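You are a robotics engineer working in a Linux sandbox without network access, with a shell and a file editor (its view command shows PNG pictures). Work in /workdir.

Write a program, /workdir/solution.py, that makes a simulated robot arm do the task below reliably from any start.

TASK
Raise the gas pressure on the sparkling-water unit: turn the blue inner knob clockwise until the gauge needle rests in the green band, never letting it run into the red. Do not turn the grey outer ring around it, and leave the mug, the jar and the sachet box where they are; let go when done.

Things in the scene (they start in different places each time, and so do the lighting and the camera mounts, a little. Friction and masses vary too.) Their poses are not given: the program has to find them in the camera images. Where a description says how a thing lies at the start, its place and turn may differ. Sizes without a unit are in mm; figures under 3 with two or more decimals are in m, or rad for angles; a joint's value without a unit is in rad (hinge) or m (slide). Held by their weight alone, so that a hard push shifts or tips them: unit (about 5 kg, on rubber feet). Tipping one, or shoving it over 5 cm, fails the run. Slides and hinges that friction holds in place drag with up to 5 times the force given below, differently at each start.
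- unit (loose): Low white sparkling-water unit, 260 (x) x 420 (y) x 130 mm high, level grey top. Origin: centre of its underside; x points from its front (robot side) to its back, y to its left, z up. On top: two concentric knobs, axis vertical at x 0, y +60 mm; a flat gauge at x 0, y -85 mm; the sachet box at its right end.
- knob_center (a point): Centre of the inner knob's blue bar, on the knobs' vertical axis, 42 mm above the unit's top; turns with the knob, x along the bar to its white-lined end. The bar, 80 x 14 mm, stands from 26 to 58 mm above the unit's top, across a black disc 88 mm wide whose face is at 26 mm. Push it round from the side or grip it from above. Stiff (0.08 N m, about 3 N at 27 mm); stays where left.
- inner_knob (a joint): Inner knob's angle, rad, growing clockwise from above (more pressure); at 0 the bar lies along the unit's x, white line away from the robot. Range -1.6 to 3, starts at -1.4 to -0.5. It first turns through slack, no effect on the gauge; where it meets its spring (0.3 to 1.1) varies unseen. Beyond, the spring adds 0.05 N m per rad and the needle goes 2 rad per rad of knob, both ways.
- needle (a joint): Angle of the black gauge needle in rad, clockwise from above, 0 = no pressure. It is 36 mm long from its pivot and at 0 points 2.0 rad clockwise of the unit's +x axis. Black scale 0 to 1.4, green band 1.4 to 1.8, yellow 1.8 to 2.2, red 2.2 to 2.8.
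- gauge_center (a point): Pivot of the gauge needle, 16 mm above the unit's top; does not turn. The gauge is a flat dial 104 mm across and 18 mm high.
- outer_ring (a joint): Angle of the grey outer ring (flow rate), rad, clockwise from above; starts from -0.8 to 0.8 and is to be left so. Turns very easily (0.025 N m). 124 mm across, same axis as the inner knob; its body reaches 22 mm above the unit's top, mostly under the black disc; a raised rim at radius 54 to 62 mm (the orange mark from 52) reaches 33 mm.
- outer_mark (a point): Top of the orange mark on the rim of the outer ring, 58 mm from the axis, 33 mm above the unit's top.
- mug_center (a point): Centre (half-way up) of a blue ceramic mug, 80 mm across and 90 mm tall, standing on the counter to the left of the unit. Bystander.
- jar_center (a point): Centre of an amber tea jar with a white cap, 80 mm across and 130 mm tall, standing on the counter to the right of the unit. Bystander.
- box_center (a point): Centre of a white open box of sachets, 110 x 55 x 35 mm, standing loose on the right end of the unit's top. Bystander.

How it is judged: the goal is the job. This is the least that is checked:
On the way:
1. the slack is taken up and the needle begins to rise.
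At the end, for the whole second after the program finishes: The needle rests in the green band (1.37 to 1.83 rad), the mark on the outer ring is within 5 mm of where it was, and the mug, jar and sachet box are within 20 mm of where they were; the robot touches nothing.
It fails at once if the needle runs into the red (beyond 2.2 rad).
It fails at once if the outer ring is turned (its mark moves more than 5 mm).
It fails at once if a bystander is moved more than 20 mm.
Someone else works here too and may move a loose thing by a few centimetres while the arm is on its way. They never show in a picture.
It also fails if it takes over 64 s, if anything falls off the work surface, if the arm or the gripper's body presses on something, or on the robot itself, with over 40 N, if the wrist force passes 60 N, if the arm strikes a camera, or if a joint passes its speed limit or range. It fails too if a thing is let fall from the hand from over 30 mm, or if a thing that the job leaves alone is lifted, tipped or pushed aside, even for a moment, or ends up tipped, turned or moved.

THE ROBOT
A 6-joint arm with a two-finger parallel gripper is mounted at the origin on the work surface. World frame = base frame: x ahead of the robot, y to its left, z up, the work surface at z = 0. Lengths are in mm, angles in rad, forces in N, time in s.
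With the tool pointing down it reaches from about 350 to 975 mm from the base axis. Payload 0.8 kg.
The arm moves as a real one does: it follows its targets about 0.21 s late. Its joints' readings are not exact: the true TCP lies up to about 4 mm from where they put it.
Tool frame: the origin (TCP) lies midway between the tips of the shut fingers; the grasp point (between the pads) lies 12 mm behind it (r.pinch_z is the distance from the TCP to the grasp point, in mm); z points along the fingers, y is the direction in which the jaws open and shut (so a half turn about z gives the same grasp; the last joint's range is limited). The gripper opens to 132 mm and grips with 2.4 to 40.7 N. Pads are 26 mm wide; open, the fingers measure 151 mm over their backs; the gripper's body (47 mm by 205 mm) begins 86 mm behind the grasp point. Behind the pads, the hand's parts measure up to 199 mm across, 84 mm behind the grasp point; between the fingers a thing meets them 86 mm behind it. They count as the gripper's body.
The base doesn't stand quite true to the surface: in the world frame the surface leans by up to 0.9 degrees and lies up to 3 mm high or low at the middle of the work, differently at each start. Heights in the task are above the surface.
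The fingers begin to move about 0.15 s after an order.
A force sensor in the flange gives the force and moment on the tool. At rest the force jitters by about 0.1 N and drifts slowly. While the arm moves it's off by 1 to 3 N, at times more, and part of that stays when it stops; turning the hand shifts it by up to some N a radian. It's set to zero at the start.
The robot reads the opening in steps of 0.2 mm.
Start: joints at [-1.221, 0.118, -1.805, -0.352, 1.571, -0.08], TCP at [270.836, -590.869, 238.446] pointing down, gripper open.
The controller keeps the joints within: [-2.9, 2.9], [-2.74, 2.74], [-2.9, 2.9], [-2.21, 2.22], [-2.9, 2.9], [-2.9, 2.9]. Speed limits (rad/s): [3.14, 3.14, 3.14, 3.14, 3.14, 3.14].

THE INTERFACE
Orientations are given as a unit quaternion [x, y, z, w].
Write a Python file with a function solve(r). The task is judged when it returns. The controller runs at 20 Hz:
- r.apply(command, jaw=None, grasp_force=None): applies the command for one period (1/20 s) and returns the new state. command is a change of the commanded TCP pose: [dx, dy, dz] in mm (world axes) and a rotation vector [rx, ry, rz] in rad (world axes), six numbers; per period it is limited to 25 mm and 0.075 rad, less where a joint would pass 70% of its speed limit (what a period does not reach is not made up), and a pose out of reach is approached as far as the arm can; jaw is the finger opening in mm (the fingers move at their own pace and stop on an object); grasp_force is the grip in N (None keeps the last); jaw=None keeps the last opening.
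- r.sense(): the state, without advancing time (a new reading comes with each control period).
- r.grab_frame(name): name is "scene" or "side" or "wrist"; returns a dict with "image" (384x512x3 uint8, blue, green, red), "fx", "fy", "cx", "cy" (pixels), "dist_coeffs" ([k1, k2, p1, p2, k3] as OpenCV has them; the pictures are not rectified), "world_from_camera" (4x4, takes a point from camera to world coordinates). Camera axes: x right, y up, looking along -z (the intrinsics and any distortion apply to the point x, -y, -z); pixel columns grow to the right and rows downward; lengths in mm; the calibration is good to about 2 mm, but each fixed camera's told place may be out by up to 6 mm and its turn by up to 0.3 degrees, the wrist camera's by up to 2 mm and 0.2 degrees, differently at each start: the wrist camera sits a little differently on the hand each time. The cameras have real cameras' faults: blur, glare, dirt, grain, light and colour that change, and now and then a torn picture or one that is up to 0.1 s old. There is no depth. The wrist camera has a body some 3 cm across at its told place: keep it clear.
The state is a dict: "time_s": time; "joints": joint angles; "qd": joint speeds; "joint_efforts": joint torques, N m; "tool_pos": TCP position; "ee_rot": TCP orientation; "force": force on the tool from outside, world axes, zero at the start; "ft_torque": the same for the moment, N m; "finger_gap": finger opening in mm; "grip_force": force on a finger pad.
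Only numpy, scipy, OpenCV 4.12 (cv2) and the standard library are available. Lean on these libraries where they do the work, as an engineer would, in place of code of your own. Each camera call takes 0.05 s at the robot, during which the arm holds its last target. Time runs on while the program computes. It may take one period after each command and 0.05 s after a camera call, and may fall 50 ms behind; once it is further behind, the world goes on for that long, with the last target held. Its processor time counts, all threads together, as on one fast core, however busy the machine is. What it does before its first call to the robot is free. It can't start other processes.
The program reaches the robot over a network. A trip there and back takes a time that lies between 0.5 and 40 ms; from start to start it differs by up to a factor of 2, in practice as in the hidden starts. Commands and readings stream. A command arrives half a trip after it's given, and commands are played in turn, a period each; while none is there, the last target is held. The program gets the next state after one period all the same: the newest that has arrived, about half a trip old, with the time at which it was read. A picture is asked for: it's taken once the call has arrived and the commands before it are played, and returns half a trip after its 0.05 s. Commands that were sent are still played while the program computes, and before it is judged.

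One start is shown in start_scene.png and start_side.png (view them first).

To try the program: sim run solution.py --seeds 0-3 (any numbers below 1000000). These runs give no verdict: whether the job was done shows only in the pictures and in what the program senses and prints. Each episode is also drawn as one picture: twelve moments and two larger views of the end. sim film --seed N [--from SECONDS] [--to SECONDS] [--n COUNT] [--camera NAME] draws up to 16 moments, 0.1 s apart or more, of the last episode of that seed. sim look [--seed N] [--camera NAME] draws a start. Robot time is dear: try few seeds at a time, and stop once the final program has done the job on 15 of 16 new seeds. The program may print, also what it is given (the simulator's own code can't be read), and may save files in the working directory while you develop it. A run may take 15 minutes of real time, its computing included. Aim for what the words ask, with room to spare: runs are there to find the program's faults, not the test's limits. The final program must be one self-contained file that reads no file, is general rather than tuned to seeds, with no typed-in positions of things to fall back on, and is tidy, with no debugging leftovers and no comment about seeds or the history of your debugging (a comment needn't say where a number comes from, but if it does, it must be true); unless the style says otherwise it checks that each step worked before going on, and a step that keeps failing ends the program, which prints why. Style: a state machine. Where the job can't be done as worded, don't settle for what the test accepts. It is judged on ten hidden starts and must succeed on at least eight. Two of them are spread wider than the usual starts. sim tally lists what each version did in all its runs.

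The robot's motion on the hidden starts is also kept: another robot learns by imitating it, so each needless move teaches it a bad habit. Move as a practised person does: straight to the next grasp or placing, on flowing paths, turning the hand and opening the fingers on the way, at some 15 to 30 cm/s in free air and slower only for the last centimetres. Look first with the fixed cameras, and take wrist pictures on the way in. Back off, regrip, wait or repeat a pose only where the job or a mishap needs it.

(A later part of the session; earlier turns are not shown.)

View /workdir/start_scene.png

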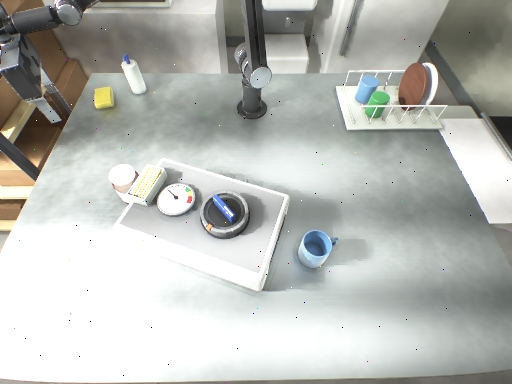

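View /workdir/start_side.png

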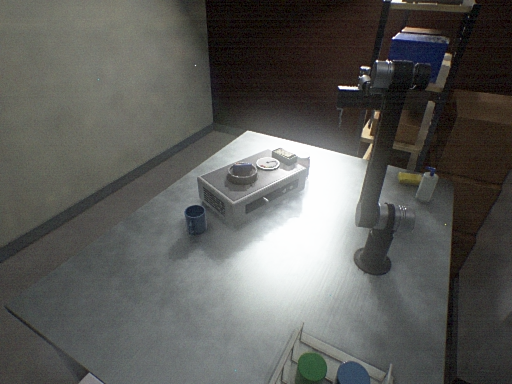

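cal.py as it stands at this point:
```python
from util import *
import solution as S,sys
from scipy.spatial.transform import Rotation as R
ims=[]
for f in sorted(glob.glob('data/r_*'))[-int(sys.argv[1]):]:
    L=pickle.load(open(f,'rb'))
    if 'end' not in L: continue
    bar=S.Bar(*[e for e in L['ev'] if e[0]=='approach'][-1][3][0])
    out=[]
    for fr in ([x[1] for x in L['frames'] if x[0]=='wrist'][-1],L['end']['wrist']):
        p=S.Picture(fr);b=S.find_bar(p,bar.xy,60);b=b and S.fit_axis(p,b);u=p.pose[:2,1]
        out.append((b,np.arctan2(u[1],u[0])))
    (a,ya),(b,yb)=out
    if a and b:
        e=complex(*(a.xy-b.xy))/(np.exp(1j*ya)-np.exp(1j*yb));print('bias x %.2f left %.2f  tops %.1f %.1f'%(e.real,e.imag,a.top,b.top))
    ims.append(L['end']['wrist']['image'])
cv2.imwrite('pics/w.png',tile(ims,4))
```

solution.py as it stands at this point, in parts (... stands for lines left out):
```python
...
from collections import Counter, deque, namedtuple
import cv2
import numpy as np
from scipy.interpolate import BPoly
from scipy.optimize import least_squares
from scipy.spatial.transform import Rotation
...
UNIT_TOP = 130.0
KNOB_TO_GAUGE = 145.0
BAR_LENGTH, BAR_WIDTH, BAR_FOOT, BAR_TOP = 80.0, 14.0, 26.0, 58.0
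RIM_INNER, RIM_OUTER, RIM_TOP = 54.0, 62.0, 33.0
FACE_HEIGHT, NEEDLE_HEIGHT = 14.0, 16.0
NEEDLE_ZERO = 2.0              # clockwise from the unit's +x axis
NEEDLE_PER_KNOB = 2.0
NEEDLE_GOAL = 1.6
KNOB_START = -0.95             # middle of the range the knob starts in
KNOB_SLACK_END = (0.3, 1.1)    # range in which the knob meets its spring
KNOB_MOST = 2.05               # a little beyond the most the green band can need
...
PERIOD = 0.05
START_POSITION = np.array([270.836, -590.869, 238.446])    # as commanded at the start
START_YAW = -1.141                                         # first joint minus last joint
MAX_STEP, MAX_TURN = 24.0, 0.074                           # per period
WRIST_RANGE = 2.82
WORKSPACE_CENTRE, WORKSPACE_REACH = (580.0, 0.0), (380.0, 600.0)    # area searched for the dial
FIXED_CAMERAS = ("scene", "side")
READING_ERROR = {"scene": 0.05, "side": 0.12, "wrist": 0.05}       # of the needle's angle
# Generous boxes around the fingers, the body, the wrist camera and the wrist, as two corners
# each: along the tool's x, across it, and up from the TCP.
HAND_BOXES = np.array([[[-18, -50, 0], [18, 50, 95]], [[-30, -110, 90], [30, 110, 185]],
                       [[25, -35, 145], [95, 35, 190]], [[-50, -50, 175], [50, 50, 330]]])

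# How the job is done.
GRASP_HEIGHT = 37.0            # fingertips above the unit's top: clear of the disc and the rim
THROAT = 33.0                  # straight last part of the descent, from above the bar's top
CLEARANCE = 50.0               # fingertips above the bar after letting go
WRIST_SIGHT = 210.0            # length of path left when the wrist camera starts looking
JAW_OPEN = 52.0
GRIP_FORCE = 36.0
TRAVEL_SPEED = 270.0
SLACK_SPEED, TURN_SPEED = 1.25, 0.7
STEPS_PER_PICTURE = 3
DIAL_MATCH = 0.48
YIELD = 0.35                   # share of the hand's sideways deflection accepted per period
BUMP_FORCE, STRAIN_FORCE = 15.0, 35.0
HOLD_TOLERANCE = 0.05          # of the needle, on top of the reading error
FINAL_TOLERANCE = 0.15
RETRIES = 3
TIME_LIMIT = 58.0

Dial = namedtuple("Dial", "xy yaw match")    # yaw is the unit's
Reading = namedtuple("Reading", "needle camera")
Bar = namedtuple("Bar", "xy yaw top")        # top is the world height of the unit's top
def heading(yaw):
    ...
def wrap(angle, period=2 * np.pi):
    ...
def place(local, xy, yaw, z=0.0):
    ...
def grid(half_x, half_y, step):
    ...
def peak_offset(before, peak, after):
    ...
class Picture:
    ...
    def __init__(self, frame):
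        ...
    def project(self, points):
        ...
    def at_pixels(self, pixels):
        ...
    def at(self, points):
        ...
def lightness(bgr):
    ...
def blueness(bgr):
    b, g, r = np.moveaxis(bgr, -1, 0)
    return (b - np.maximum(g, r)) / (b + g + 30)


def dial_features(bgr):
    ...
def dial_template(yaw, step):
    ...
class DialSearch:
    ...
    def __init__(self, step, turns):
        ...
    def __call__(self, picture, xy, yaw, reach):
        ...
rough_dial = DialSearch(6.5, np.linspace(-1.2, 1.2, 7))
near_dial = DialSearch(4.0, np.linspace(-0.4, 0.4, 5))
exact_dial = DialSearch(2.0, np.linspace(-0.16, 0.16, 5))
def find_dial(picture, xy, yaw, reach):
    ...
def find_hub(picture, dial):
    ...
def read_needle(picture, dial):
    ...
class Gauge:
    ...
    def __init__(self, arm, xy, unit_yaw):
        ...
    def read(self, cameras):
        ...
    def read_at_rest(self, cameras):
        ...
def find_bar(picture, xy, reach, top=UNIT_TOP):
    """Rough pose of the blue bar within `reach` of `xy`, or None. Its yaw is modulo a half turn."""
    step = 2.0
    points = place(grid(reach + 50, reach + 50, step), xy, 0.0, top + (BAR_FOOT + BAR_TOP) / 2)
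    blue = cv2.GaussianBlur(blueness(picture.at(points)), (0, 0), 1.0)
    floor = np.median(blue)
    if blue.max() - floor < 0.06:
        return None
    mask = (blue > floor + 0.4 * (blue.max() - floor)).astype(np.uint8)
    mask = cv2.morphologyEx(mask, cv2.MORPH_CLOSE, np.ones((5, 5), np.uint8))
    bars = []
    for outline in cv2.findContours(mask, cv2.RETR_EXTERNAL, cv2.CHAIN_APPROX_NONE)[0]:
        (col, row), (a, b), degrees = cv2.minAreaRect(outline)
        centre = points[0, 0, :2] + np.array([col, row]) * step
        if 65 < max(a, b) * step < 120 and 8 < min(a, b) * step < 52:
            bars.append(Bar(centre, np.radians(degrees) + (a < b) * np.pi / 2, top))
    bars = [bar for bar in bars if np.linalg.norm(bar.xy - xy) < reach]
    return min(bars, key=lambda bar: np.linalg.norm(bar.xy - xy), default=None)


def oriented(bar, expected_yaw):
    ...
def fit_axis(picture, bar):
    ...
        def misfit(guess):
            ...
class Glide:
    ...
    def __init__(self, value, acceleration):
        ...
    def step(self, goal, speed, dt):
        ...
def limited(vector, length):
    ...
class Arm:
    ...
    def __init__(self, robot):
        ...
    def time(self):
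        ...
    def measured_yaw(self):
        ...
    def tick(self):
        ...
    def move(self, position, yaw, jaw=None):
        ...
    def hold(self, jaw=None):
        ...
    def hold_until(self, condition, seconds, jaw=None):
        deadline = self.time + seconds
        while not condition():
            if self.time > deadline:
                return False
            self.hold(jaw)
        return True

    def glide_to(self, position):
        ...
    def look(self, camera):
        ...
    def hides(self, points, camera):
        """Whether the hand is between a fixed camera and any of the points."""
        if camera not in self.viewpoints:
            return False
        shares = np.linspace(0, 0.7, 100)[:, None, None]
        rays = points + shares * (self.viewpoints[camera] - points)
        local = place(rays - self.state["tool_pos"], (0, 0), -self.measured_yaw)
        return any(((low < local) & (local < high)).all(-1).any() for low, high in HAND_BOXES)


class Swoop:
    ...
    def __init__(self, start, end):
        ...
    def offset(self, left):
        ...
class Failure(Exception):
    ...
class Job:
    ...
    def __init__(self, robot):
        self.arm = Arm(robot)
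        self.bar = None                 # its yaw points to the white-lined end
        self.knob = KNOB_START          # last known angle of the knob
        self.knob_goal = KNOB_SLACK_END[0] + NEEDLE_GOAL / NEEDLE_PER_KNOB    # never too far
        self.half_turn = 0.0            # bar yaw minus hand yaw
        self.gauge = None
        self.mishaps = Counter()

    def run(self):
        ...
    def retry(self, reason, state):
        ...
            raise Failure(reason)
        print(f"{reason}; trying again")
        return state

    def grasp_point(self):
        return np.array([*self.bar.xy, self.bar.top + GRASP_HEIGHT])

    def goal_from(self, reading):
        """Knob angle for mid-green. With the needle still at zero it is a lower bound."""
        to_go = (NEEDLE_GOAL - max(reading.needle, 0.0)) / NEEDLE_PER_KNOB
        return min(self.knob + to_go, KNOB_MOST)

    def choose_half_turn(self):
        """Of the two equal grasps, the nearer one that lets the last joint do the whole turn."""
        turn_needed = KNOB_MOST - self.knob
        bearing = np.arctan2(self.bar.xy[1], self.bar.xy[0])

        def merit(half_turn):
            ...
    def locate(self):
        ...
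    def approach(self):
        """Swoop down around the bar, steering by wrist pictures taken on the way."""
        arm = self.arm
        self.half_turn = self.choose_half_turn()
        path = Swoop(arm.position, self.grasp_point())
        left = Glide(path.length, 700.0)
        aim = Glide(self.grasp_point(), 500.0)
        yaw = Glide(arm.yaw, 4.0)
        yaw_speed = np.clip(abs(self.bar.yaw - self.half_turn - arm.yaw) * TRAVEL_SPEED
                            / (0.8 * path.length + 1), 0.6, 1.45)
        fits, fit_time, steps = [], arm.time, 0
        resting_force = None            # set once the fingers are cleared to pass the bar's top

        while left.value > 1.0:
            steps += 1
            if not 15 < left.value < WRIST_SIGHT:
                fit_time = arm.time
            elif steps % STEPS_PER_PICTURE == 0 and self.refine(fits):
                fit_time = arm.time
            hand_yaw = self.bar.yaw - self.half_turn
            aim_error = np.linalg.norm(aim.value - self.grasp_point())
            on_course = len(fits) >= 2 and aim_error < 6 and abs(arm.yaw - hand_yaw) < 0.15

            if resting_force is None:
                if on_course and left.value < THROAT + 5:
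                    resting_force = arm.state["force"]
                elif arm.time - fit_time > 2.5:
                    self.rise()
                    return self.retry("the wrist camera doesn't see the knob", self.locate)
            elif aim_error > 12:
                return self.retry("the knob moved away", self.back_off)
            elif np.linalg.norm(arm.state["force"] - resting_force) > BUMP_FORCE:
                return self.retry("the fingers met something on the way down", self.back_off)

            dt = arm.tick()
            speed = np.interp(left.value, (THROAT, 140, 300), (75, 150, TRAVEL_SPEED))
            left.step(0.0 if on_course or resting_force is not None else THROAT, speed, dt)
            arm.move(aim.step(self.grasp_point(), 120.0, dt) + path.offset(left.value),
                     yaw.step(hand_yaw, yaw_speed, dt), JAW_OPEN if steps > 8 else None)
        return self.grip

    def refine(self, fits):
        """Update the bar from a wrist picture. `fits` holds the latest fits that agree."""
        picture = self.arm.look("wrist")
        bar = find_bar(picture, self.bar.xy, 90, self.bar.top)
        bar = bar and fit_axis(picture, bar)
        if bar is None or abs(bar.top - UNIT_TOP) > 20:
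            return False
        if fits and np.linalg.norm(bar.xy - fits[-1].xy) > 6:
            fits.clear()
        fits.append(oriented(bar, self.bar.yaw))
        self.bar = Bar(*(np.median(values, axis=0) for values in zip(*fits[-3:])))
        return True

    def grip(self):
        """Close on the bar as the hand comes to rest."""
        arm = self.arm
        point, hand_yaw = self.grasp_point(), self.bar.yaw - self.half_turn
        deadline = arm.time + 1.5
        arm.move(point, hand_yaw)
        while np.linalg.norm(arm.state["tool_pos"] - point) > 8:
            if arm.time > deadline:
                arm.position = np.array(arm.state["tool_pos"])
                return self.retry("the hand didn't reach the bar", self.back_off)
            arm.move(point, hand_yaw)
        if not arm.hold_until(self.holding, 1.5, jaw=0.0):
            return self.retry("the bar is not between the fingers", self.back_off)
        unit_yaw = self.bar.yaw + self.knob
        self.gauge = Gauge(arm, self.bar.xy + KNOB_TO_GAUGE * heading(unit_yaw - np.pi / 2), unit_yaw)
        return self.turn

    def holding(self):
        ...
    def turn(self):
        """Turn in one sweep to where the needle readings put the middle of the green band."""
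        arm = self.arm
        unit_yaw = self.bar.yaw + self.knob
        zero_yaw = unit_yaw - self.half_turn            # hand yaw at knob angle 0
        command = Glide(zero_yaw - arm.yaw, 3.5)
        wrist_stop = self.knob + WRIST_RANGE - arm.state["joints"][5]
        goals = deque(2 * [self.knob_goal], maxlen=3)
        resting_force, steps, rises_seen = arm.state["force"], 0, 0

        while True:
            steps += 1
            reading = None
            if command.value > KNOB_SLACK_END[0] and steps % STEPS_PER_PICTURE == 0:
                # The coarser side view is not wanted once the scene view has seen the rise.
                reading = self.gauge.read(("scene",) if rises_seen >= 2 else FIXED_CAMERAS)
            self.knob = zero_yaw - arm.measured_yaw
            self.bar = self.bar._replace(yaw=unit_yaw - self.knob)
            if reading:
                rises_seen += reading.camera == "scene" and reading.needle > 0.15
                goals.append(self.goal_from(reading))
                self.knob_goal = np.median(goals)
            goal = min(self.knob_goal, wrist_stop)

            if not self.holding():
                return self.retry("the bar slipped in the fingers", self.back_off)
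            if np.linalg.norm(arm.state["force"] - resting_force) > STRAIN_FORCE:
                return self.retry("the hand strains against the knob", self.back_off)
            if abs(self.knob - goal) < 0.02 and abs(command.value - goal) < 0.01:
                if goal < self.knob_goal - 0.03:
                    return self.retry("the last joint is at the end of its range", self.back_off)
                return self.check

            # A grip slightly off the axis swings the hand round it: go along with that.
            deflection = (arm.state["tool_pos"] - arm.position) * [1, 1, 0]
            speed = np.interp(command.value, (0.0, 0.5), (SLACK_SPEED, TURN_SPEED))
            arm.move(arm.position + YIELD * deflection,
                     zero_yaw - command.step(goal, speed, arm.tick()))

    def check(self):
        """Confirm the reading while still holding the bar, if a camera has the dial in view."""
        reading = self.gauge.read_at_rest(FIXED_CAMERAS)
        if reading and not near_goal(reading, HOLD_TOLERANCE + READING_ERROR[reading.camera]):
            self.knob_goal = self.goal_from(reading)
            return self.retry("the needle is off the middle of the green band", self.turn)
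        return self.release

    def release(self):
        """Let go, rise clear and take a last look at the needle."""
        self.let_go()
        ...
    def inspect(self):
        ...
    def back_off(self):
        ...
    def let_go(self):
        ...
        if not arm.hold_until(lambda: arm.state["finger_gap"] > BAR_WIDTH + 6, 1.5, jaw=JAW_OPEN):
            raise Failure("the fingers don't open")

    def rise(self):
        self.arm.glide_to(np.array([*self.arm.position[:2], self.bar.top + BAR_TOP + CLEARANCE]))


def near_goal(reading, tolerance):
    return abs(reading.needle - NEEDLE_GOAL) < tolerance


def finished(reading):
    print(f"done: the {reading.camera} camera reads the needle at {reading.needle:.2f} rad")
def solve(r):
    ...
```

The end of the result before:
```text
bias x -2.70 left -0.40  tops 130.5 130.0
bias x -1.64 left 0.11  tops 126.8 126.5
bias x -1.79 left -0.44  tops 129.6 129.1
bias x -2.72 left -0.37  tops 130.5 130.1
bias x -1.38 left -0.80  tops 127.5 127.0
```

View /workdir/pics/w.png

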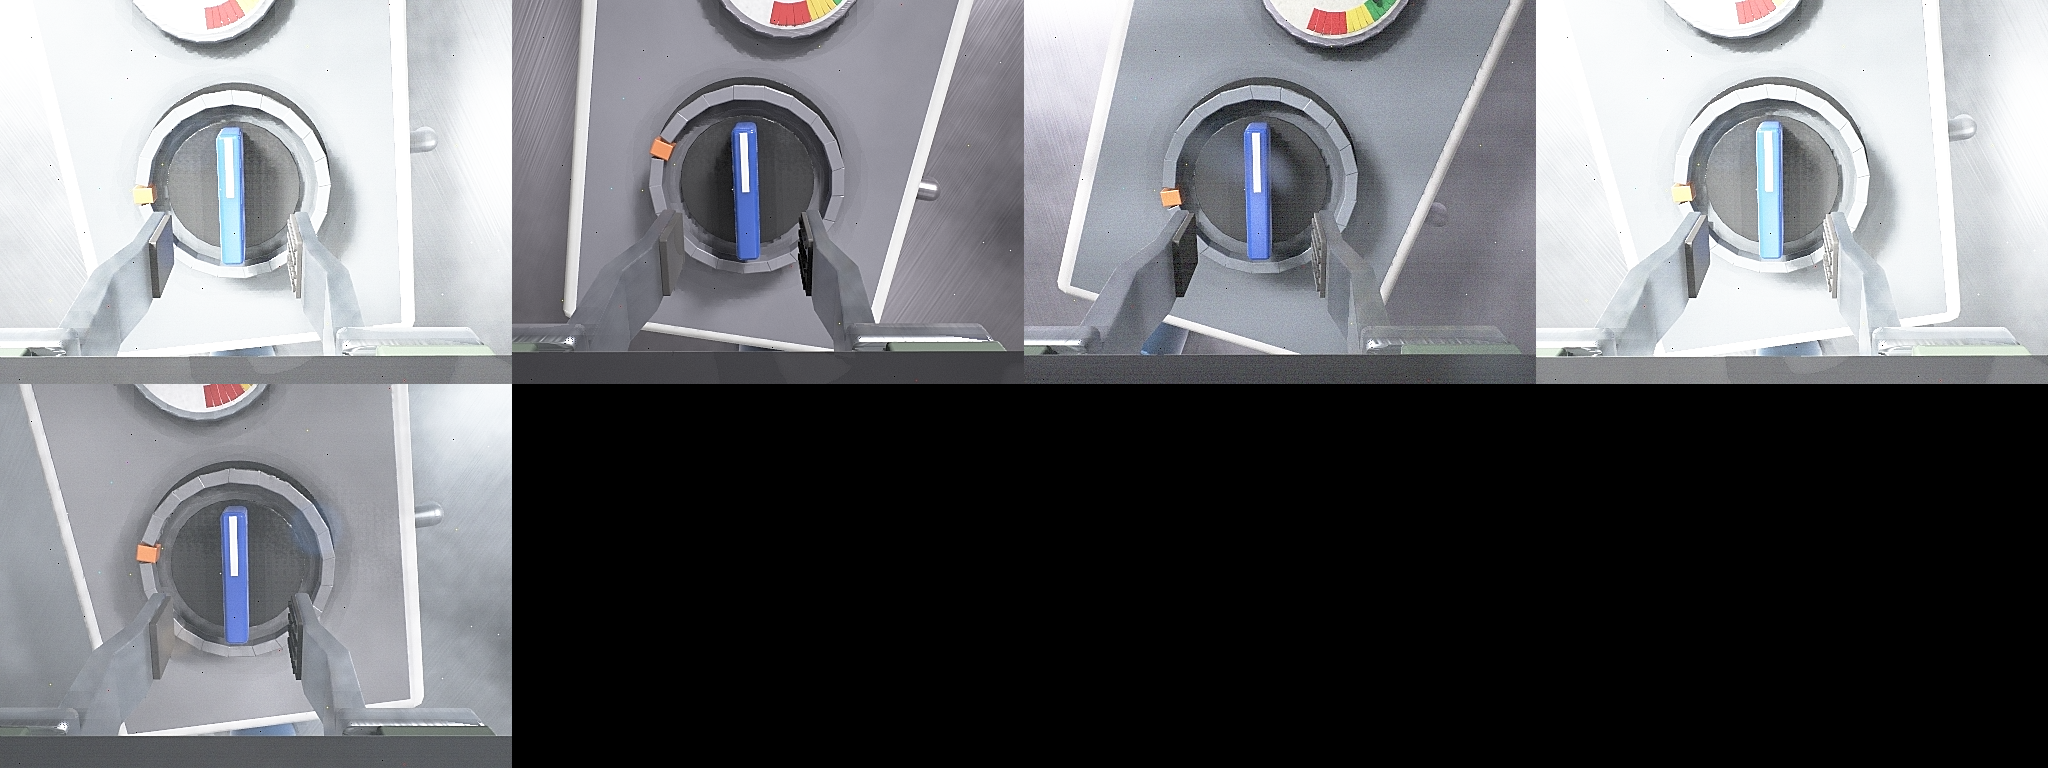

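```bash
cd /workdir; cat > ed.py <<'E'
s=open('solution.py').read()
def rep(a,b):
    global s
    assert s.count(a)==1,a
    s=s.replace(a,b)
def between(a,b,new):
    global s
    i=s.index(a);j=s.index(b,i);s=s[:i]+new+s[j:]
def save(): open('solution.py','w').write(s)
E
python3 - <<'E'
from ed import *
between("# Generous boxes","\n# How the job","""# Boxes around the fingers, the gripper's body and the wrist, as two corners each: along the
# tool's x, across it, and up from the TCP.
HAND_BOXES = np.array([[[-16, -48, 0], [16, 48, 95]], [[-27, -107, 92], [27, 107, 182]],
                       [[-28, -28, 180], [28, 28, 275]]])
WRIST_CAMERA_SHIFT = 1.8       # wrist fits fall short by about this much along the tool's x
SENSOR_LEVER = 0.22            # m, from the force sensor to the pads
""")
rep("(b - np.maximum(g, r)) / (b + g + 30)","(b - (g + r) / 2) / (b + g + 30)")
rep('''    floor = np.median(blue)
    if blue.max() - floor < 0.06:
        return None
    mask = (blue > floor + 0.4 * (blue.max() - floor)).astype(np.uint8)''','''    floor = np.median(blue)
    peak = blue[np.linalg.norm(points[..., :2] - xy, axis=-1) < reach].max()
    if peak - floor < 0.06:
        return None
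    mask = (blue > floor + 0.4 * (peak - floor)).astype(np.uint8)''')
rep('''            return False
        if fits and''','''            return False
        bar = bar._replace(xy=bar.xy + WRIST_CAMERA_SHIFT * heading(self.arm.measured_yaw))
        if fits and''')
between("YIELD = ","BUMP_FORCE","")
between("            # A grip slightly off","\n    def check","""            speed = np.interp(command.value, (0.0, 0.5), (SLACK_SPEED, TURN_SPEED))
            arm.move(arm.position + self.give_way(),
                     zero_yaw - command.step(goal, speed, arm.tick()))

    def give_way(self):
        \"\"\"Sideways step that lets a hand gripping slightly off the axis swing round it.

        The side force is taken from the moment, whose zero drifts far less than the force's.
        \"\"\"
        state = self.arm.state
        moment = state["ft_torque"] - self.free_moment
        force = np.array([-moment[1], moment[0], 0.0]) / SENSOR_LEVER
        deflection = (state["tool_pos"] - self.arm.position) * [1, 1, 0]
        return 0.3 * deflection + limited(0.04 * (force - limited(force, 2.0)), 0.6)
""")
rep("        self.gauge = None\n","        self.free_moment = None         # sensor's moment just before gripping\n        self.gauge = None\n")
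rep("        if not arm.hold_until(self.holding","        self.free_moment = arm.state[\"ft_torque\"]\n        if not arm.hold_until(self.holding")
save()
E
cat solution.py dbg_tail.py > dbg.py; sim run dbg.py --seeds 6,9,20-23 | grep -v drawn; python3 rep.py 6 v; python3 cal.py 6
```

```text
seed 6: ran (10.76 s)
  peaks (forces smoothed over 0.04 s; joint_speed as a share of its limit): {'wrist_N': 6.43, 'joint_speed': 0.4}
  printed:
    done: the side camera reads the needle at 1.69 rad
seed 9: ran (11.59 s)
  peaks (forces smoothed over 0.04 s; joint_speed as a share of its limit): {'wrist_N': 7.06, 'joint_speed': 0.4}
  printed:
    done: the scene camera reads the needle at 1.68 rad
seed 20: ran (11.49 s)
  peaks (forces smoothed over 0.04 s; joint_speed as a share of its limit): {'wrist_N': 4.91, 'joint_speed': 0.39}
  printed:
    done: the scene camera reads the needle at 1.62 rad
seed 21: ran (11.52 s)
  peaks (forces smoothed over 0.04 s; joint_speed as a share of its limit): {'wrist_N': 10.78, 'joint_speed': 0.4}
  printed:
    done: the scene camera reads the needle at 1.68 rad
seed 22: ran (11.02 s)
  peaks (forces smoothed over 0.04 s; joint_speed as a share of its limit): {'wrist_N': 5.52, 'joint_speed': 0.4}
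  printed:
    done: the side camera reads the needle at 1.67 rad
seed 23: ran (11.21 s)
  peaks (forces smoothed over 0.04 s; joint_speed as a share of its limit): {'wrist_N': 5.16, 'joint_speed': 0.4}
  printed:
    done: the scene camera reads the needle at 1.64 rad
6 run
== data/r_1799222020831739104.pkl
locate 0.00-0.07 (array([ 626.66, -100.88]), '0.86 130.0') [-0.43 -1.3   1.1 ]
   refine 2.20 None
   refine 2.42 None
   refine 2.66 None
   refine 2.89 (array([ 626.79, -101.1 ]), '0.866 130.7')
   refine 3.12 (array([ 626.77, -101.35]), '0.862 130.1')
   refine 3.36 (array([ 626.69, -101.52]), '0.876 129.9')
   refine 3.58 (array([ 626.64, -101.43]), '0.876 129.8')
approach 0.07-3.88 (array([ 626.69, -101.43]), '0.88 129.9') [-0.42 -1.3   1.1 ]
grip 3.88-4.43 (array([ 626.69, -101.43]), '0.88 129.9') [-0.42 -1.3   1.1 ]
   read 6.12 0.036 yaw -0.673 inv -0.655 0.82 0.00 scene
   read 6.35 0.040 yaw -0.860 inv -0.840 0.84 0.00 scene
   read 6.58 0.185 yaw -1.033 inv -0.941 0.84 0.00 scene
   read 6.82 0.509 yaw -1.198 inv -0.943 0.84 0.00 scene
   read 7.04 0.825 yaw -1.355 inv -0.942 0.84 0.00 scene
   read 7.28 1.169 yaw -1.520 inv -0.936 0.84 0.00 scene
   read 7.50 1.475 yaw -1.652 inv -0.914 0.84 0.00 scene
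   read 7.73 1.630 yaw -1.716 inv -0.901 0.84 0.00 scene
turn 4.43-7.78 (array([ 626.69, -101.43]), '-1.72 129.9') [-0.42  1.3   1.3 ]
   read 7.87 1.648 yaw -1.723 inv -0.898 0.84 0.00 scene
   read 7.95 1.646 yaw -1.722 inv -0.899 0.84 0.00 scene
check 7.78-7.95 (array([ 626.69, -101.43]), '-1.72 129.9') [-0.42  1.3   1.3 ]
   read 9.13 1.680 yaw -1.719 inv -0.879 0.84 0.51 side
   read 9.21 1.692 yaw -1.719 inv -0.873 0.84 0.51 side
release 7.95-9.21 (array([ 626.69, -101.43]), '-1.72 129.9') [-0.42  1.3   1.3 ]
   axis offset in tool (x,left) -0.3 0.0 turned 2.60 q6 end 1.48 spring after [5.9  2.24] load at release [-2.81  1.41  5.67] Tz [0.36 1.36 0.28] gap 13.862000000000002
== data/r_1799222021259760360.pkl
locate 0.00-0.07 (array([508.91,  39.79]), '1.80 130.0') [ 0.72 -1.09  1.1 ]
   refine 2.52 None
   refine 2.77 None
   refine 3.01 (array([512.32,  39.67]), '1.802 129.3')
   refine 3.25 (array([512.15,  37.93]), '1.816 127.4')
   refine 3.50 (array([512.12,  37.94]), '1.805 127.5')
   refine 3.75 (array([512.08,  37.88]), '1.816 127.6')
approach 0.07-4.15 (array([512.12,  37.93]), '1.82 127.5') [ 0.73 -1.09  1.1 ]
grip 4.15-4.70 (array([512.12,  37.93]), '1.82 127.5') [ 0.73 -1.09  1.1 ]
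   read 6.24 0.008 yaw 0.462 inv 0.467 0.89 0.00 scene
   read 6.48 0.009 yaw 0.274 inv 0.279 0.90 0.00 scene
   read 6.72 0.007 yaw 0.096 inv 0.100 0.90 0.00 scene
   read 6.97 0.005 yaw -0.081 inv -0.079 0.90 0.00 scene
   read 7.22 0.083 yaw -0.253 inv -0.212 0.90 0.00 scene
   read 7.47 0.421 yaw -0.420 inv -0.210 0.91 0.00 scene
   read 7.71 0.700 yaw -0.592 inv -0.241 0.91 0.00 scene
   read 7.95 1.088 yaw -0.760 inv -0.216 0.91 0.00 scene
   read 8.20 1.416 yaw -0.918 inv -0.210 0.91 0.00 scene
   read 8.45 1.637 yaw -0.993 inv -0.174 0.91 0.00 scene
turn 4.70-8.45 (array([512.12,  37.93]), '-0.99 127.5') [0.73 1.72 1.74]
   read 8.53 1.641 yaw -1.002 inv -0.182 0.91 0.00 scene
   read 8.62 1.657 yaw -1.008 inv -0.179 0.91 0.00 scene
check 8.45-8.62 (array([512.12,  37.93]), '-0.99 127.5') [0.73 1.72 1.74]
   read 9.92 1.686 yaw -1.019 inv -0.175 0.91 0.00 scene
   read 10.01 1.683 yaw -1.018 inv -0.176 0.91 0.00 scene
release 8.62-10.01 (array([512.12,  37.93]), '-0.99 127.5') [0.73 1.72 1.74]
   axis offset in tool (x,left) -0.4 0.1 turned 2.83 q6 end 0.98 spring after [5.96 2.07] load at release [-2.13  1.04  3.98] Tz [-0.12  1.24  0.2 ] gap 13.862000000000002
== data/r_1799222021665886320.pkl
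locate 0.00-0.07 (array([589.9 ,  96.71]), '0.93 130.0') [-0.25 -1.18  1.1 ]
   refine 2.83 None
   refine 3.07 None
   refine 3.31 None
   refine 3.55 (array([596.15,  99.08]), '0.927 128.6')
   refine 3.80 (array([596.01,  98.71]), '0.927 127.9')
   refine 4.05 (array([596.19,  98.89]), '0.927 128.7')
approach 0.07-4.45 (array([596.15,  98.89]), '0.93 128.6') [-0.25 -1.18  1.1 ]
grip 4.45-5.00 (array([596.15,  98.89]), '0.93 128.6') [-0.25 -1.18  1.1 ]
   read 6.54 0.016 yaw -0.437 inv -0.429 0.87 0.00 scene
   read 6.78 0.019 yaw -0.636 inv -0.626 0.88 0.00 scene
   read 7.03 0.348 yaw -0.823 inv -0.649 0.88 0.00 scene
   read 7.28 0.689 yaw -1.002 inv -0.657 0.88 0.00 scene
   read 7.53 0.992 yaw -1.174 inv -0.678 0.88 0.00 scene
   read 7.77 1.329 yaw -1.329 inv -0.665 0.88 0.00 scene
   read 8.01 1.587 yaw -1.419 inv -0.626 0.88 0.00 scene
   read 8.25 1.660 yaw -1.443 inv -0.613 0.88 0.00 scene
turn 5.00-8.35 (array([596.15,  98.89]), '-1.45 128.6') [-0.25  1.19  1.17]
   read 8.45 1.669 yaw -1.444 inv -0.609 0.88 0.00 scene
   read 8.54 1.669 yaw -1.442 inv -0.607 0.88 0.00 scene
check 8.35-8.54 (array([596.15,  98.89]), '-1.45 128.6') [-0.25  1.19  1.17]
   read 9.83 1.684 yaw -1.432 inv -0.591 0.88 0.00 scene
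   read 9.93 1.684 yaw -1.432 inv -0.590 0.88 0.00 scene
release 8.54-9.93 (array([596.15,  98.89]), '-1.45 128.6') [-0.25  1.19  1.17]
   axis offset in tool (x,left) -1.0 -0.0 turned 2.38 q6 end 1.53 spring after [6.23 1.44] load at release [-5.91 -0.98  9.28] Tz [-0.19  1.87  0.18] gap 13.862000000000002
== data/r_1799222022497605655.pkl
locate 0.00-0.07 (array([529.77,  50.61]), '0.74 130.0') [ 0.09 -0.65  1.1 ]
   refine 2.52 None
   refine 2.77 None
   refine 3.01 None
   refine 3.25 (array([530.96,  54.92]), '0.785 129.8')
   refine 3.50 (array([531.18,  55.29]), '0.785 130.5')
   refine 3.75 (array([530.8 ,  55.13]), '0.785 130.0')
   refine 3.99 (array([530.86,  55.1 ]), '0.785 129.9')
approach 0.07-4.19 (array([530.86,  55.13]), '0.79 130.0') [ 0.13 -0.65  1.1 ]
grip 4.19-4.74 (array([530.86,  55.13]), '0.79 130.0') [ 0.13 -0.65  1.1 ]
   read 5.83 0.022 yaw -0.013 inv -0.002 0.85 0.00 scene
   read 6.08 0.021 yaw -0.216 inv -0.206 0.85 0.00 scene
   read 6.33 0.016 yaw -0.415 inv -0.408 0.86 0.00 scene
   read 6.58 0.017 yaw -0.592 inv -0.583 0.86 0.00 scene
   read 6.82 0.015 yaw -0.759 inv -0.752 0.86 0.00 scene
   read 7.06 0.329 yaw -0.930 inv -0.766 0.86 0.00 scene
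   read 7.30 0.661 yaw -1.099 inv -0.769 0.86 0.00 scene
   read 7.55 0.982 yaw -1.275 inv -0.783 0.86 0.00 scene
   read 7.80 1.336 yaw -1.433 inv -0.765 0.86 0.00 scene
   read 8.04 1.548 yaw -1.524 inv -0.750 0.86 0.00 scene
   read 8.28 1.619 yaw -1.554 inv -0.744 0.86 0.00 scene
turn 4.74-8.33 (array([530.86,  55.13]), '-1.56 130.0') [0.13 1.69 1.69]
   read 8.43 1.623 yaw -1.558 inv -0.746 0.86 0.00 scene
   read 8.52 1.628 yaw -1.557 inv -0.744 0.86 0.00 scene
check 8.33-8.52 (array([530.86,  55.13]), '-1.56 130.0') [0.13 1.69 1.69]
   read 9.82 1.618 yaw -1.555 inv -0.746 0.86 0.00 scene
   read 9.90 1.622 yaw -1.554 inv -0.743 0.86 0.00 scene
release 8.52-9.90 (array([530.86,  55.13]), '-1.56 130.0') [0.13 1.69 1.69]
   axis offset in tool (x,left) 0.2 -0.0 turned 2.34 q6 end 1.57 spring after [5.62 7.95] load at release [-3.98 -0.15  0.71] Tz [-0.39  0.15  0.36] gap 13.862000000000002
== data/r_1799222033752425175.pkl
locate 0.00-0.07 (array([ 538.69, -113.59]), '0.64 130.0') [-0.34 -0.98  1.1 ]
   refine 2.08 None
   refine 2.32 None
   refine 2.56 (array([ 544.76, -116.56]), '0.661 126.8')
   refine 2.80 (array([ 544.84, -117.25]), '0.661 126.8')
   refine 3.05 (array([ 544.74, -117.55]), '0.644 126.4')
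   refine 3.30 (array([ 544.61, -117.54]), '0.644 126.3')
approach 0.07-3.70 (array([ 544.74, -117.54]), '0.64 126.4') [-0.34 -0.98  1.1 ]
grip 3.70-4.25 (array([ 544.74, -117.54]), '0.64 126.4') [-0.34 -0.98  1.1 ]
   read 5.64 0.048 yaw -0.535 inv -0.511 0.84 0.00 scene
   read 5.88 0.047 yaw -0.733 inv -0.710 0.84 0.00 scene
   read 6.12 0.046 yaw -0.920 inv -0.897 0.84 0.00 scene
   read 6.38 0.043 yaw -1.099 inv -1.077 0.84 0.00 scene
   read 6.62 0.115 yaw -1.271 inv -1.213 0.84 0.00 scene
   read 6.87 0.398 yaw -1.438 inv -1.239 0.84 0.00 scene
   read 7.11 0.794 yaw -1.610 inv -1.213 0.84 0.00 scene
   read 7.26 None yaw -1.708 None 0.84 0.00 None
   read 7.41 None yaw -1.824 None 0.84 0.00 None
   read 7.56 None yaw -1.918 None 0.84 0.00 None
   read 7.71 None yaw -1.972 None 0.84 0.00 None
   read 7.86 None yaw -1.997 None 0.84 0.00 None
turn 4.25-7.86 (array([ 544.74, -117.54]), '-2.00 126.4') [-0.34  1.66  1.68]
   read 7.95 1.656 yaw -2.004 inv -1.176 0.84 0.68 side
   read 8.04 1.666 yaw -2.007 inv -1.174 0.84 0.68 side
check 7.86-8.04 (array([ 544.74, -117.54]), '-2.00 126.4') [-0.34  1.66  1.68]
   read 9.34 1.673 yaw -2.015 inv -1.178 0.84 0.68 side
   read 9.43 1.675 yaw -2.014 inv -1.176 0.84 0.68 side
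release 8.04-9.43 (array([ 544.74, -117.54]), '-2.00 126.4') [-0.34  1.66  1.68]
   axis offset in tool (x,left) -0.0 0.0 turned 2.64 q6 end 1.69 spring after [6.72 2.91] load at release [-2.3   1.3   4.75] Tz [0.22 1.01 0.17] gap 13.862000000000002
== data/r_1799222034811293473.pkl
locate 0.00-0.07 (array([472.23, 109.5 ]), '0.79 130.0') [-0.12 -0.91  1.1 ]
   refine 2.64 None
   refine 2.88 None
   refine 3.11 None
   refine 3.33 (array([477.46, 108.42]), '0.785 133.2')
   refine 3.57 (array([477.03, 107.87]), '0.757 132.1')
   refine 3.80 (array([477.09, 108.04]), '0.758 132.5')
   refine 4.03 (array([476.95, 108.01]), '0.785 132.2')
approach 0.07-4.33 (array([477.03, 108.01]), '0.76 132.2') [-0.15 -0.91  1.1 ]
grip 4.33-4.88 (array([477.03, 108.01]), '0.76 132.2') [-0.15 -0.91  1.1 ]
   read 6.26 0.026 yaw -0.406 inv -0.392 0.85 0.00 scene
   read 6.49 0.024 yaw -0.591 inv -0.579 0.85 0.00 scene
   read 6.72 0.023 yaw -0.763 inv -0.752 0.85 0.00 scene
   read 6.96 0.283 yaw -0.928 inv -0.787 0.86 0.00 scene
   read 7.19 0.529 yaw -1.091 inv -0.827 0.86 0.00 scene
   read 7.42 0.884 yaw -1.254 inv -0.812 0.86 0.00 scene
   read 7.66 1.224 yaw -1.415 inv -0.803 0.86 0.00 scene
   read 7.89 1.505 yaw -1.541 inv -0.788 0.86 0.00 scene
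   read 8.12 1.645 yaw -1.590 inv -0.768 0.86 0.00 scene
turn 4.88-8.18 (array([477.03, 108.01]), '-1.59 132.2') [-0.15  1.45  1.44]
   read 8.26 1.645 yaw -1.595 inv -0.773 0.86 0.00 scene
   read 8.34 1.645 yaw -1.595 inv -0.773 0.86 0.00 scene
check 8.18-8.34 (array([477.03, 108.01]), '-1.59 132.2') [-0.15  1.45  1.44]
   read 9.57 1.645 yaw -1.594 inv -0.771 0.86 0.00 scene
   read 9.65 1.644 yaw -1.593 inv -0.771 0.86 0.00 scene
release 8.34-9.65 (array([477.03, 108.01]), '-1.59 132.2') [-0.15  1.45  1.44]
   axis offset in tool (x,left) 0.0 -0.0 turned 2.36 q6 end 1.71 spring after [4.85 6.37] load at release [-2.75  1.09  3.6 ] Tz [-0.1   0.5   0.32] gap 13.862000000000002
bias x -1.71 left -0.47  tops 129.8 129.1
bias x -1.36 left -0.77  tops 127.6 127.2
bias x -0.87 left -0.44  tops 128.7 126.8
bias x -1.83 left 0.05  tops 129.9 128.9
bias x -2.12 left -0.22  tops 126.3 125.4
bias x -2.27 left -0.44  tops 132.2 131.3
```

```bash
cd /workdir; python3 - <<'E'
from ed import *
rep("WRIST_SIGHT = 210.0 ","WRIST_SIGHT = 170.0 ")
rep('''    def goal_from(self, reading):
        """Knob angle for mid-green. With the needle still at zero it is a lower bound."""
        to_go = (NEEDLE_GOAL - max(reading.needle, 0.0)) / NEEDLE_PER_KNOB
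        return min(self.knob + to_go, KNOB_MOST)

''','')
rep('''def near_goal(''','''def goal_from(reading, knob):
    """Knob angle for mid-green, from a reading taken at `knob`; a lower bound in the slack."""
    return min(knob + (NEEDLE_GOAL - max(reading.needle, 0.0)) / NEEDLE_PER_KNOB, KNOB_MOST)


def near_goal(''')
rep("goals.append(self.goal_from(reading))","goals.append(goal_from(reading, (knob_before + self.knob) / 2))")
rep("            reading = None\n            if command","            reading, knob_before = None, zero_yaw - arm.measured_yaw\n            if command")
s_=__import__('ed');s_.s=s_.s.replace("self.goal_from(reading)","goal_from(reading, self.knob)")
between("    def refine(","        deadline = arm.time + 1.5","""    def sight_bar(self):
        \"\"\"The bar as the wrist camera sees it now, or None.\"\"\"
        picture = self.arm.look("wrist")
        bar = find_bar(picture, self.bar.xy, 90, self.bar.top)
        bar = bar and fit_axis(picture, bar)
        if bar is None or abs(bar.top - UNIT_TOP) > 20:
            return None
        bar = bar._replace(xy=bar.xy + WRIST_CAMERA_SHIFT * heading(self.arm.measured_yaw))
        return oriented(bar, self.bar.yaw)

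    def refine(self, fits):
        \"\"\"Update the bar from a wrist picture. `fits` holds the latest fits that agree.\"\"\"
        bar = self.sight_bar()
        if bar is None:
            return False
        if fits and np.linalg.norm(bar.xy - fits[-1].xy) > 6:
            fits.clear()
        fits.append(bar)
        self.bar = Bar(*(np.median(values, axis=0) for values in zip(*fits[-3:])))
        return True

    def grip(self):
        \"\"\"Make sure that the knob is still there, and close on the bar as the hand comes to rest.\"\"\"
        arm = self.arm
        point, hand_yaw = self.grasp_point(), self.bar.yaw - self.half_turn
""")
rep('''        arm.move(point, hand_yaw)
        while''','''        arm.move(point, hand_yaw)
        seen = self.sight_bar()
        if seen and np.linalg.norm(seen.xy - self.bar.xy) > 6:
            self.bar = seen
            return self.retry("the knob moved away", self.back_off)
        while''')
save()
E
sed -i "s/    wrapm(Job,'refine'.*/    wrapm(Job,'sight_bar',lambda s,o,a:o and tuple(o))/" dbg_tail.py; sed -i "s/=='refine'/=='sight_bar'/" rep.py
mk(){ cat solution.py dbg_tail.py | python3 -c "
import sys;s=sys.stdin.read()
s=s.replace(\"f=r.grab_frame(n);L\",\"f=dict(r.grab_frame(n));fault(n,f,r.sense());L\")
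print(s+sys.argv[1])" "$2" > $1; }
mk f1.py "
_m=[]
def fault(n,f,s):
    if n=='wrist' and s['tool_pos'][2]<262: _m.append(1)
    if not _m:
        T=np.array(f['world_from_camera']);T[:2,3]+=(32,-28);f['world_from_camera']=T
"
mk f2.py "
def fault(n,f,s):
    if n!='wrist' and s['time_s']>1: f['image']=f['image']*0+128
"
mk f3.py "
_m=[]
def fault(n,f,s):
    if n=='wrist' and s['tool_pos'][2]<186: _m.append(1)
    if not _m:
        T=np.array(f['world_from_camera']);T[:2,3]+=(6,9);f['world_from_camera']=T
"
sim run f1.py --seeds 24 ; python3 rep.py 1 s | head -75; sim run f2.py --seeds 25; python3 rep.py 1 v | grep -v 'read.*None'; sim run f3.py --seeds 26; python3 rep.py 1 v | grep -v read
```

```text
seed 24: ran (12.13 s)
  peaks (forces smoothed over 0.04 s; joint_speed as a share of its limit): {'wrist_N': 15.37, 'joint_speed': 0.44}
  printed:
    done: the scene camera reads the needle at 1.57 rad
seed 24 drawn, picture: /workdir/pics/film_29_24.png
1 run
== data/r_1799222093893749242.pkl
locate 0.00-0.07 (array([605.32, -32.46]), '1.50 130.0') [ 0.16 -1.34  1.1 ]
   refine 2.52 None
   refine 2.77 None
   refine 3.01 None
   refine 3.25 (array([574.96,  -4.  ]), '1.518 127.3')
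   refine 3.50 (array([575.16,  -3.56]), '1.529 128.2')
   refine 3.75 (array([574.87,  -3.63]), '1.523 127.9')
   refine 3.99 (array([574.88,  -3.64]), '1.542 127.8')
approach 0.07-4.24 (array([574.88,  -3.63]), '1.53 127.9') [ 0.19 -1.34  1.1 ]
   refine 4.38 None
grip 4.24-4.83 (array([574.88,  -3.63]), '1.53 127.9') [ 0.19 -1.34  1.1 ]
   read 6.53 0.003 yaw -0.020 inv -0.018 0.86 0.00 scene
   read 6.78 -0.001 yaw -0.224 inv -0.224 0.86 0.00 scene
   read 7.03 -0.003 yaw -0.413 inv -0.414 0.86 0.00 scene
   read 7.27 -0.001 yaw -0.583 inv -0.583 0.86 0.00 scene
   read 7.51 0.140 yaw -0.754 inv -0.684 0.87 0.00 scene
   read 7.75 0.470 yaw -0.923 inv -0.688 0.87 0.00 scene
   read 8.00 0.793 yaw -1.099 inv -0.702 0.87 0.00 scene
   read 8.25 1.126 yaw -1.267 inv -0.704 0.87 0.00 scene
   read 8.49 1.411 yaw -1.392 inv -0.687 0.87 0.00 scene
   read 8.73 1.527 yaw -1.440 inv -0.676 0.87 0.00 scene
   read 8.97 1.561 yaw -1.449 inv -0.669 0.87 0.00 scene
turn 4.83-8.97 (array([574.88,  -3.63]), '-1.45 127.9') [0.19 1.64 1.65]
   read 9.07 1.567 yaw -1.451 inv -0.667 0.87 0.00 scene
   read 9.16 1.565 yaw -1.451 inv -0.668 0.87 0.00 scene
check 8.97-9.16 (array([574.88,  -3.63]), '-1.45 127.9') [0.19 1.64 1.65]
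   read 10.45 1.571 yaw -1.467 inv -0.682 0.87 0.00 scene
   read 10.54 1.571 yaw -1.467 inv -0.681 0.87 0.00 scene
release 9.16-10.54 (array([574.88,  -3.63]), '-1.45 127.9') [0.19 1.64 1.65]
0.12 [ 273.48 -585.31  230.09] [1.17 1.95 0.35 0.01] q6 -0.08 F [-0.83  0.13 -0.76] [-0.03  0.01  0.03] 132.4 0.0
0.28 [ 274.03 -586.45  231.59] [3.67 6.12 1.1  0.04] q6 -0.09 F [-0.86 -1.37  0.01] [-0.07 -0.01  0.03] 132.4 0.0
0.42 [ 274.25 -585.1   238.86] [ 6.33 10.57  1.89  0.06] q6 -0.13 F [-0.56  0.61  0.73] [-0.03 -0.    0.01] 132.4 0.0
0.57 [ 281.29 -569.1   243.99] [ 6.86 11.45  2.01  0.06] q6 -0.22 F [-1.44 -3.55 -1.18] [-0.01  0.    0.04] 132.4 0.0
0.72 [ 301.39 -539.66  250.17] [ 6.86 11.46  1.95  0.06] q6 -0.34 F [-0.5  -3.38 -1.11] [-0.06  0.04  0.06] 126.7 0.0
0.88 [ 324.21 -505.5   256.32] [ 6.87 11.47  1.87  0.06] q6 -0.47 F [-0.83 -2.04  0.03] [-0.02  0.01  0.06] 98.2 0.0
1.02 [ 346.85 -470.24  262.47] [ 6.88 11.48  1.76  0.06] q6 -0.60 F [-2.31 -4.35 -1.06] [-0.03  0.01  0.1 ] 67.4 0.0
1.18 [ 368.38 -435.15  268.25] [ 6.89 11.5   1.62  0.06] q6 -0.72 F [ 0.81 -1.94 -2.15] [-0.03 -0.01  0.06] 52.8 0.0
1.32 [ 388.71 -400.96  273.66] [ 6.9  11.51  1.45  0.06] q6 -0.83 F [-1.23 -4.28 -0.58] [-0.03  0.    0.12] 52.1 0.0
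1.48 [ 410.38 -365.56  278.59] [ 6.91 11.53  1.23  0.06] q6 -0.95 F [ 1.69 -4.05 -1.08] [-0.02  0.    0.11] 52.1 0.0
1.62 [ 431.16 -330.82  282.98] [ 6.92 11.55  0.94  0.06] q6 -1.06 F [ 1.23 -3.84 -0.38] [-0.02  0.01  0.12] 52.1 0.0
1.77 [ 451.89 -296.08  286.57] [ 6.93 11.57  0.58  0.06] q6 -1.17 F [ 2.15 -3.67  0.29] [-0.03 -0.01  0.14] 52.1 0.0
1.93 [ 471.39 -260.35  286.57] [ 6.69 11.16  0.1   0.06] q6 -1.27 F [ 2.56 -5.25  1.01] [-0.04 -0.02  0.17] 52.1 0.0
2.08 [ 489.43 -224.27  286.41] [ 5.95  9.94 -0.42  0.06] q6 -1.38 F [ 2.96 -4.06 -1.  ] [-0.01 -0.    0.18] 52.1 0.0
2.23 [ 508.11 -191.35  286.77] [ 5.29  8.83 -0.94  0.05] q6 -1.50 F [ 4.17 -4.26  0.85] [-0.03 -0.02  0.15] 52.1 0.0
2.38 [ 525.07 -161.54  285.14] [ 4.67  7.8  -1.45  0.03] q6 -1.60 F [ 3.68 -1.55  1.22] [-0.03 -0.02  0.18] 52.1 0.0
2.62 [ 548.24 -121.66  280.14] [ 4.56  7.62 -2.81  0.  ] q6 -1.71 F [ 3.73 -1.54  0.69] [ 0.02 -0.02  0.15] 52.1 0.0
2.87 [568.24 -95.09 271.47] [ 2.77  4.63 -3.46  0.  ] q6 -1.73 F [ 4.47 -3.63 -0.78] [-0.02 -0.01  0.16] 52.1 0.0
3.11 [586.37 -59.74 257.27] [ 1.64  2.75 -4.29  0.  ] q6 -1.69 F [ 5.7  -3.04 -1.63] [ 0.01 -0.03  0.19] 52.1 0.0
3.35 [599.74 -42.12 241.79] [-2.58  3.9  -4.61  0.  ] q6 -1.66 F [ 5.17 -2.34 -0.1 ] [ 0.08 -0.02  0.15] 52.1 0.0
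3.60 [596.32 -28.31 217.64] [-2.59  2.5  -1.21  0.  ] q6 -1.65 F [ 5.   -4.05 -0.53] [-0.02  0.01  0.17] 52.1 0.0
3.85 [582.09 -10.83 197.18] [-0.28  0.28 -3.75 -0.  ] q6 -1.63 F [ 4.96 -1.75  0.05] [-0.02  0.01  0.18] 52.1 0.0
4.09 [575.54  -4.94 186.74] [-0.02  0.01 -3.13  0.  ] q6 -1.62 F [ 4.84 -2.51 -0.91] [-0.03  0.01  0.15] 52.1 0.0
4.24 [576.92  -4.23 181.74] [-0.   0.  -0.5  0. ] q6 -1.62 F [ 6.44 -1.34  1.44] [-0.04 -0.04  0.17] 52.1 0.0
4.48 [575.31  -3.8  168.53] [0. 0. 0. 0.] q6 -1.62 F [ 5.15 -3.04 -0.44] [ 0.   -0.04  0.16] 52.1 0.0
4.63 [574.94  -3.75 165.98] [0. 0. 0. 0.] q6 -1.63 F [ 4.97 -2.86 -0.37] [-0.   -0.04  0.17] 46.4 0.0
4.78 [575.06  -3.67 165.43] [0. 0. 0. 0.] q6 -1.63 F [ 4.9  -2.9   0.16] [-0.02 -0.03  0.15] 17.9 0.0
4.93 [576.34  -3.64 165.67] [ 0.36 -0.01  0.   -0.01] q6 -1.62 F [10.48 -2.87 -2.19] [-0.12 -1.12  0.15] 13.9 36.0
5.08 [576.36  -3.7  165.66] [ 0.11  0.    0.   -0.04] q6 -1.62 F [ 8.9  -2.35 -0.64] [-0.07 -0.85  0.17] 13.9 36.0
5.23 [576.48  -3.67 165.64] [ 0.02  0.    0.   -0.06] q6 -1.57 F [ 8.13 -2.46  0.31] [-0.04 -0.63  0.46] 13.9 36.0
5.38 [576.72  -3.72 165.67] [ 0.04 -0.    0.   -0.06] q6 -1.45 F [ 8.93 -3.62  1.  ] [-0.06 -0.61  0.45] 13.9 36.0
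5.53 [577.    -3.78 165.64] [ 0.09 -0.02  0.   -0.06] q6 -1.28 F [ 8.84 -4.01 -0.42] [-0.03 -0.71  0.49] 13.9 36.0
5.68 [577.31  -3.96 165.67] [ 0.1  -0.04  0.   -0.06] q6 -1.10 F [10.06 -3.09  1.01] [-0.02 -0.77  0.45] 13.9 36.1
5.83 [577.6   -4.17 165.62] [ 0.1  -0.05  0.   -0.06] q6 -0.92 F [10.2  -3.12  0.23] [-0.01 -0.75  0.44] 13.9 36.1
5.98 [577.82  -4.51 165.61] [ 0.08 -0.08  0.   -0.06] q6 -0.73 F [ 8.35 -5.    2.28] [ 0.04 -0.69  0.46] 13.9 36.2
6.13 [578.05  -4.82 165.59] [ 0.09 -0.1   0.   -0.06] q6 -0.54 F [ 7.92 -5.97  2.05] [ 0.08 -0.7   0.45] 13.9 36.2
6.28 [578.22  -5.18 165.59] [ 0.06 -0.1   0.   -0.05] q6 -0.36 F [ 7.46 -5.18  2.01] [ 0.12 -0.61  0.44] 13.9 36.1
6.43 [578.28  -5.51 165.57] [ 0.02 -0.12  0.   -0.04] q6 -0.18 F [ 5.34 -4.84  3.47] [ 0.15 -0.48  0.41] 13.9 36.1
6.67 [578.31  -6.01 165.57] [ 0.01 -0.13  0.   -0.04] q6 0.03 F [ 4.2 -2.9  3.7] [ 0.2  -0.33  0.36] 13.9 36.0
6.92 [578.24  -6.37 165.56] [-0.01 -0.12  0.   -0.04] q6 0.23 F [ 3.94 -3.3   4.73] [ 0.23 -0.23  0.35] 13.9 36.0
7.17 [578.12  -6.73 165.56] [-0.03 -0.1   0.   -0.04] q6 0.41 F [ 2.59 -3.96  4.33] [ 0.26 -0.03  0.35] 13.9 36.0
7.42 [577.96  -7.05 165.55] [-0.04 -0.1   0.   -0.04] q6 0.58 F [-1.41 -1.98  5.98] [0.3  0.22 0.37] 13.9 36.0
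7.66 [577.73  -7.27 165.5 ] [-0.07 -0.07  0.   -0.04] q6 0.75 F [-2.72 -1.75  8.47] [0.36 0.53 0.35] 13.9 36.0
7.90 [577.47  -7.51 165.42] [-0.11 -0.06  0.   -0.04] q6 0.91 F [-4.28 -1.44  9.44] [0.4  0.85 0.34] 13.9 36.0
8.15 [577.2   -7.66 165.42] [-0.12 -0.04  0.   -0.03] q6 1.09 F [-6.98  0.33 10.88] [0.44 1.25 0.36] 13.9 36.0
seed 25: ran (18.07 s)
  peaks (forces smoothed over 0.04 s; joint_speed as a share of its limit): {'wrist_N': 6.51, 'joint_speed': 0.4}
  printed:
    the needle is not in the green band; trying again
    done: the wrist camera reads the needle at 1.55 rad
seed 25 drawn, picture: /workdir/pics/film_30_25.png
1 run
== data/r_1799222119995284721.pkl
locate 0.00-0.07 (array([ 506.19, -182.38]), '0.73 130.0') [-0.11 -0.84  1.1 ]
   refine 1.90 None
   refine 2.13 None
   refine 2.37 (array([ 512.36, -175.79]), '0.753 128.8')
   refine 2.60 (array([ 512.63, -175.82]), '0.745 129.2')
   refine 2.83 (array([ 513.03, -175.76]), '0.745 130.1')
   refine 3.07 (array([ 512.86, -175.79]), '0.760 129.8')
approach 0.07-3.42 (array([ 512.86, -175.79]), '0.75 129.8') [-0.1  -0.84  1.1 ]
   refine 3.55 (array([ 512.81, -176.03]), '0.742 129.3')
grip 3.42-4.00 (array([ 512.86, -175.79]), '0.75 129.8') [-0.1  -0.84  1.1 ]
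turn 4.00-6.63 (array([ 512.86, -175.79]), '-1.18 129.8') [-0.1   1.08  1.1 ]
check 6.63-7.11 (array([ 512.86, -175.79]), '-1.18 129.8') [-0.1   1.08  1.1 ]
release 7.11-8.74 (array([ 512.86, -175.79]), '-1.18 129.8') [-0.1   1.08  1.1 ]
   read 9.87 0.408 yaw -1.200 inv -0.996 0.00 0.00 wrist
   read 9.95 0.398 yaw -1.198 inv -0.999 0.00 0.00 wrist
inspect 8.74-9.95 (array([ 512.86, -175.79]), '-1.18 129.8') [-0.1   1.08  1.68]
   refine 10.12 None
   refine 10.36 None
   refine 10.58 (array([ 515.1 , -175.66]), '-1.249 128.2')
   refine 10.82 (array([ 515.18, -175.41]), '-1.190 127.9')
   refine 11.04 (array([ 515.29, -175.66]), '-1.190 129.0')
   refine 11.28 (array([ 515.36, -175.66]), '-1.180 129.3')
approach 9.95-11.72 (array([ 515.29, -175.66]), '-1.19 129.0') [-0.11  1.08  1.68]
   refine 11.85 (array([ 515.14, -175.65]), '-1.190 128.5')
grip 11.72-12.30 (array([ 515.29, -175.66]), '-1.19 129.0') [-0.11  1.08  1.68]
turn 12.30-13.72 (array([ 515.29, -175.66]), '-1.77 129.0') [-0.11  1.66  1.68]
check 13.72-13.72 (array([ 515.29, -175.66]), '-1.77 129.0') [-0.11  1.66  1.68]
release 13.72-15.35 (array([ 515.29, -175.66]), '-1.77 129.0') [-0.11  1.66  1.68]
   read 16.43 1.558 yaw -1.790 inv -1.012 0.00 0.00 wrist
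   read 16.52 1.547 yaw -1.789 inv -1.016 0.00 0.00 wrist
inspect 15.35-16.52 (array([ 515.29, -175.66]), '-1.77 129.0') [-0.11  1.66  1.68]
   axis offset in tool (x,left) 0.8 0.0 turned 1.95 q6 end 0.77 spring after [ 31.83 101.48] load at release [0.9  1.04 5.57] Tz [0.12 0.47 0.16] gap 13.862000000000002
seed 26: ran (13.57 s)
  peaks (forces smoothed over 0.04 s; joint_speed as a share of its limit): {'wrist_N': 12.75, 'joint_speed': 0.5}
  printed:
    the knob moved away; trying again
    done: the scene camera reads the needle at 1.63 rad
seed 26 drawn, picture: /workdir/pics/film_31_26.png
1 run
== data/r_1799222138190764555.pkl
locate 0.00-0.07 (array([486.43,  74.71]), '1.41 130.0') [ 0.5 -0.9  1.1]
   refine 2.83 None
   refine 3.07 (array([483.02,  70.02]), '1.406 125.8')
   refine 3.31 (array([483.1 ,  70.71]), '1.418 127.0')
   refine 3.55 (array([482.95,  70.6 ]), '1.422 126.6')
   refine 3.80 (array([483.11,  70.84]), '1.429 126.9')
   refine 4.05 (array([483.08,  70.71]), '1.411 126.7')
approach 0.07-4.25 (array([483.08,  70.71]), '1.42 126.7') [ 0.52 -0.9   1.1 ]
   refine 4.39 (array([477.12,  61.64]), '1.406 126.7')
grip 4.25-4.39 (array([477.12,  61.64]), '1.41 126.7') [ 0.5 -0.9  1.1]
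back_off 4.39-5.19 (array([477.12,  61.64]), '1.41 126.7') [ 0.5 -0.9  1.1]
   refine 5.38 (array([476.92,  61.72]), '1.429 126.5')
   refine 5.62 (array([477.06,  61.74]), '1.406 126.7')
   refine 5.88 (array([476.95,  61.66]), '1.411 126.7')
approach 5.19-6.22 (array([476.95,  61.72]), '1.41 126.7') [ 0.51 -0.9   1.1 ]
   refine 6.38 (array([476.93,  61.6 ]), '1.410 126.3')
grip 6.22-6.83 (array([476.95,  61.72]), '1.41 126.7') [ 0.51 -0.9   1.1 ]
turn 6.83-10.43 (array([476.95,  61.72]), '-1.15 126.7') [0.51 1.66 1.67]
check 10.43-10.60 (array([476.95,  61.72]), '-1.15 126.7') [0.51 1.66 1.67]
release 10.60-11.98 (array([476.95,  61.72]), '-1.15 126.7') [0.51 1.66 1.67]
   axis offset in tool (x,left) 1.6 0.0 turned 2.58 q6 end 1.18 spring after [6.39 3.16] load at release [0.97 1.61 3.53] Tz [0.04 0.22 0.4 ] gap 13.862000000000002
```

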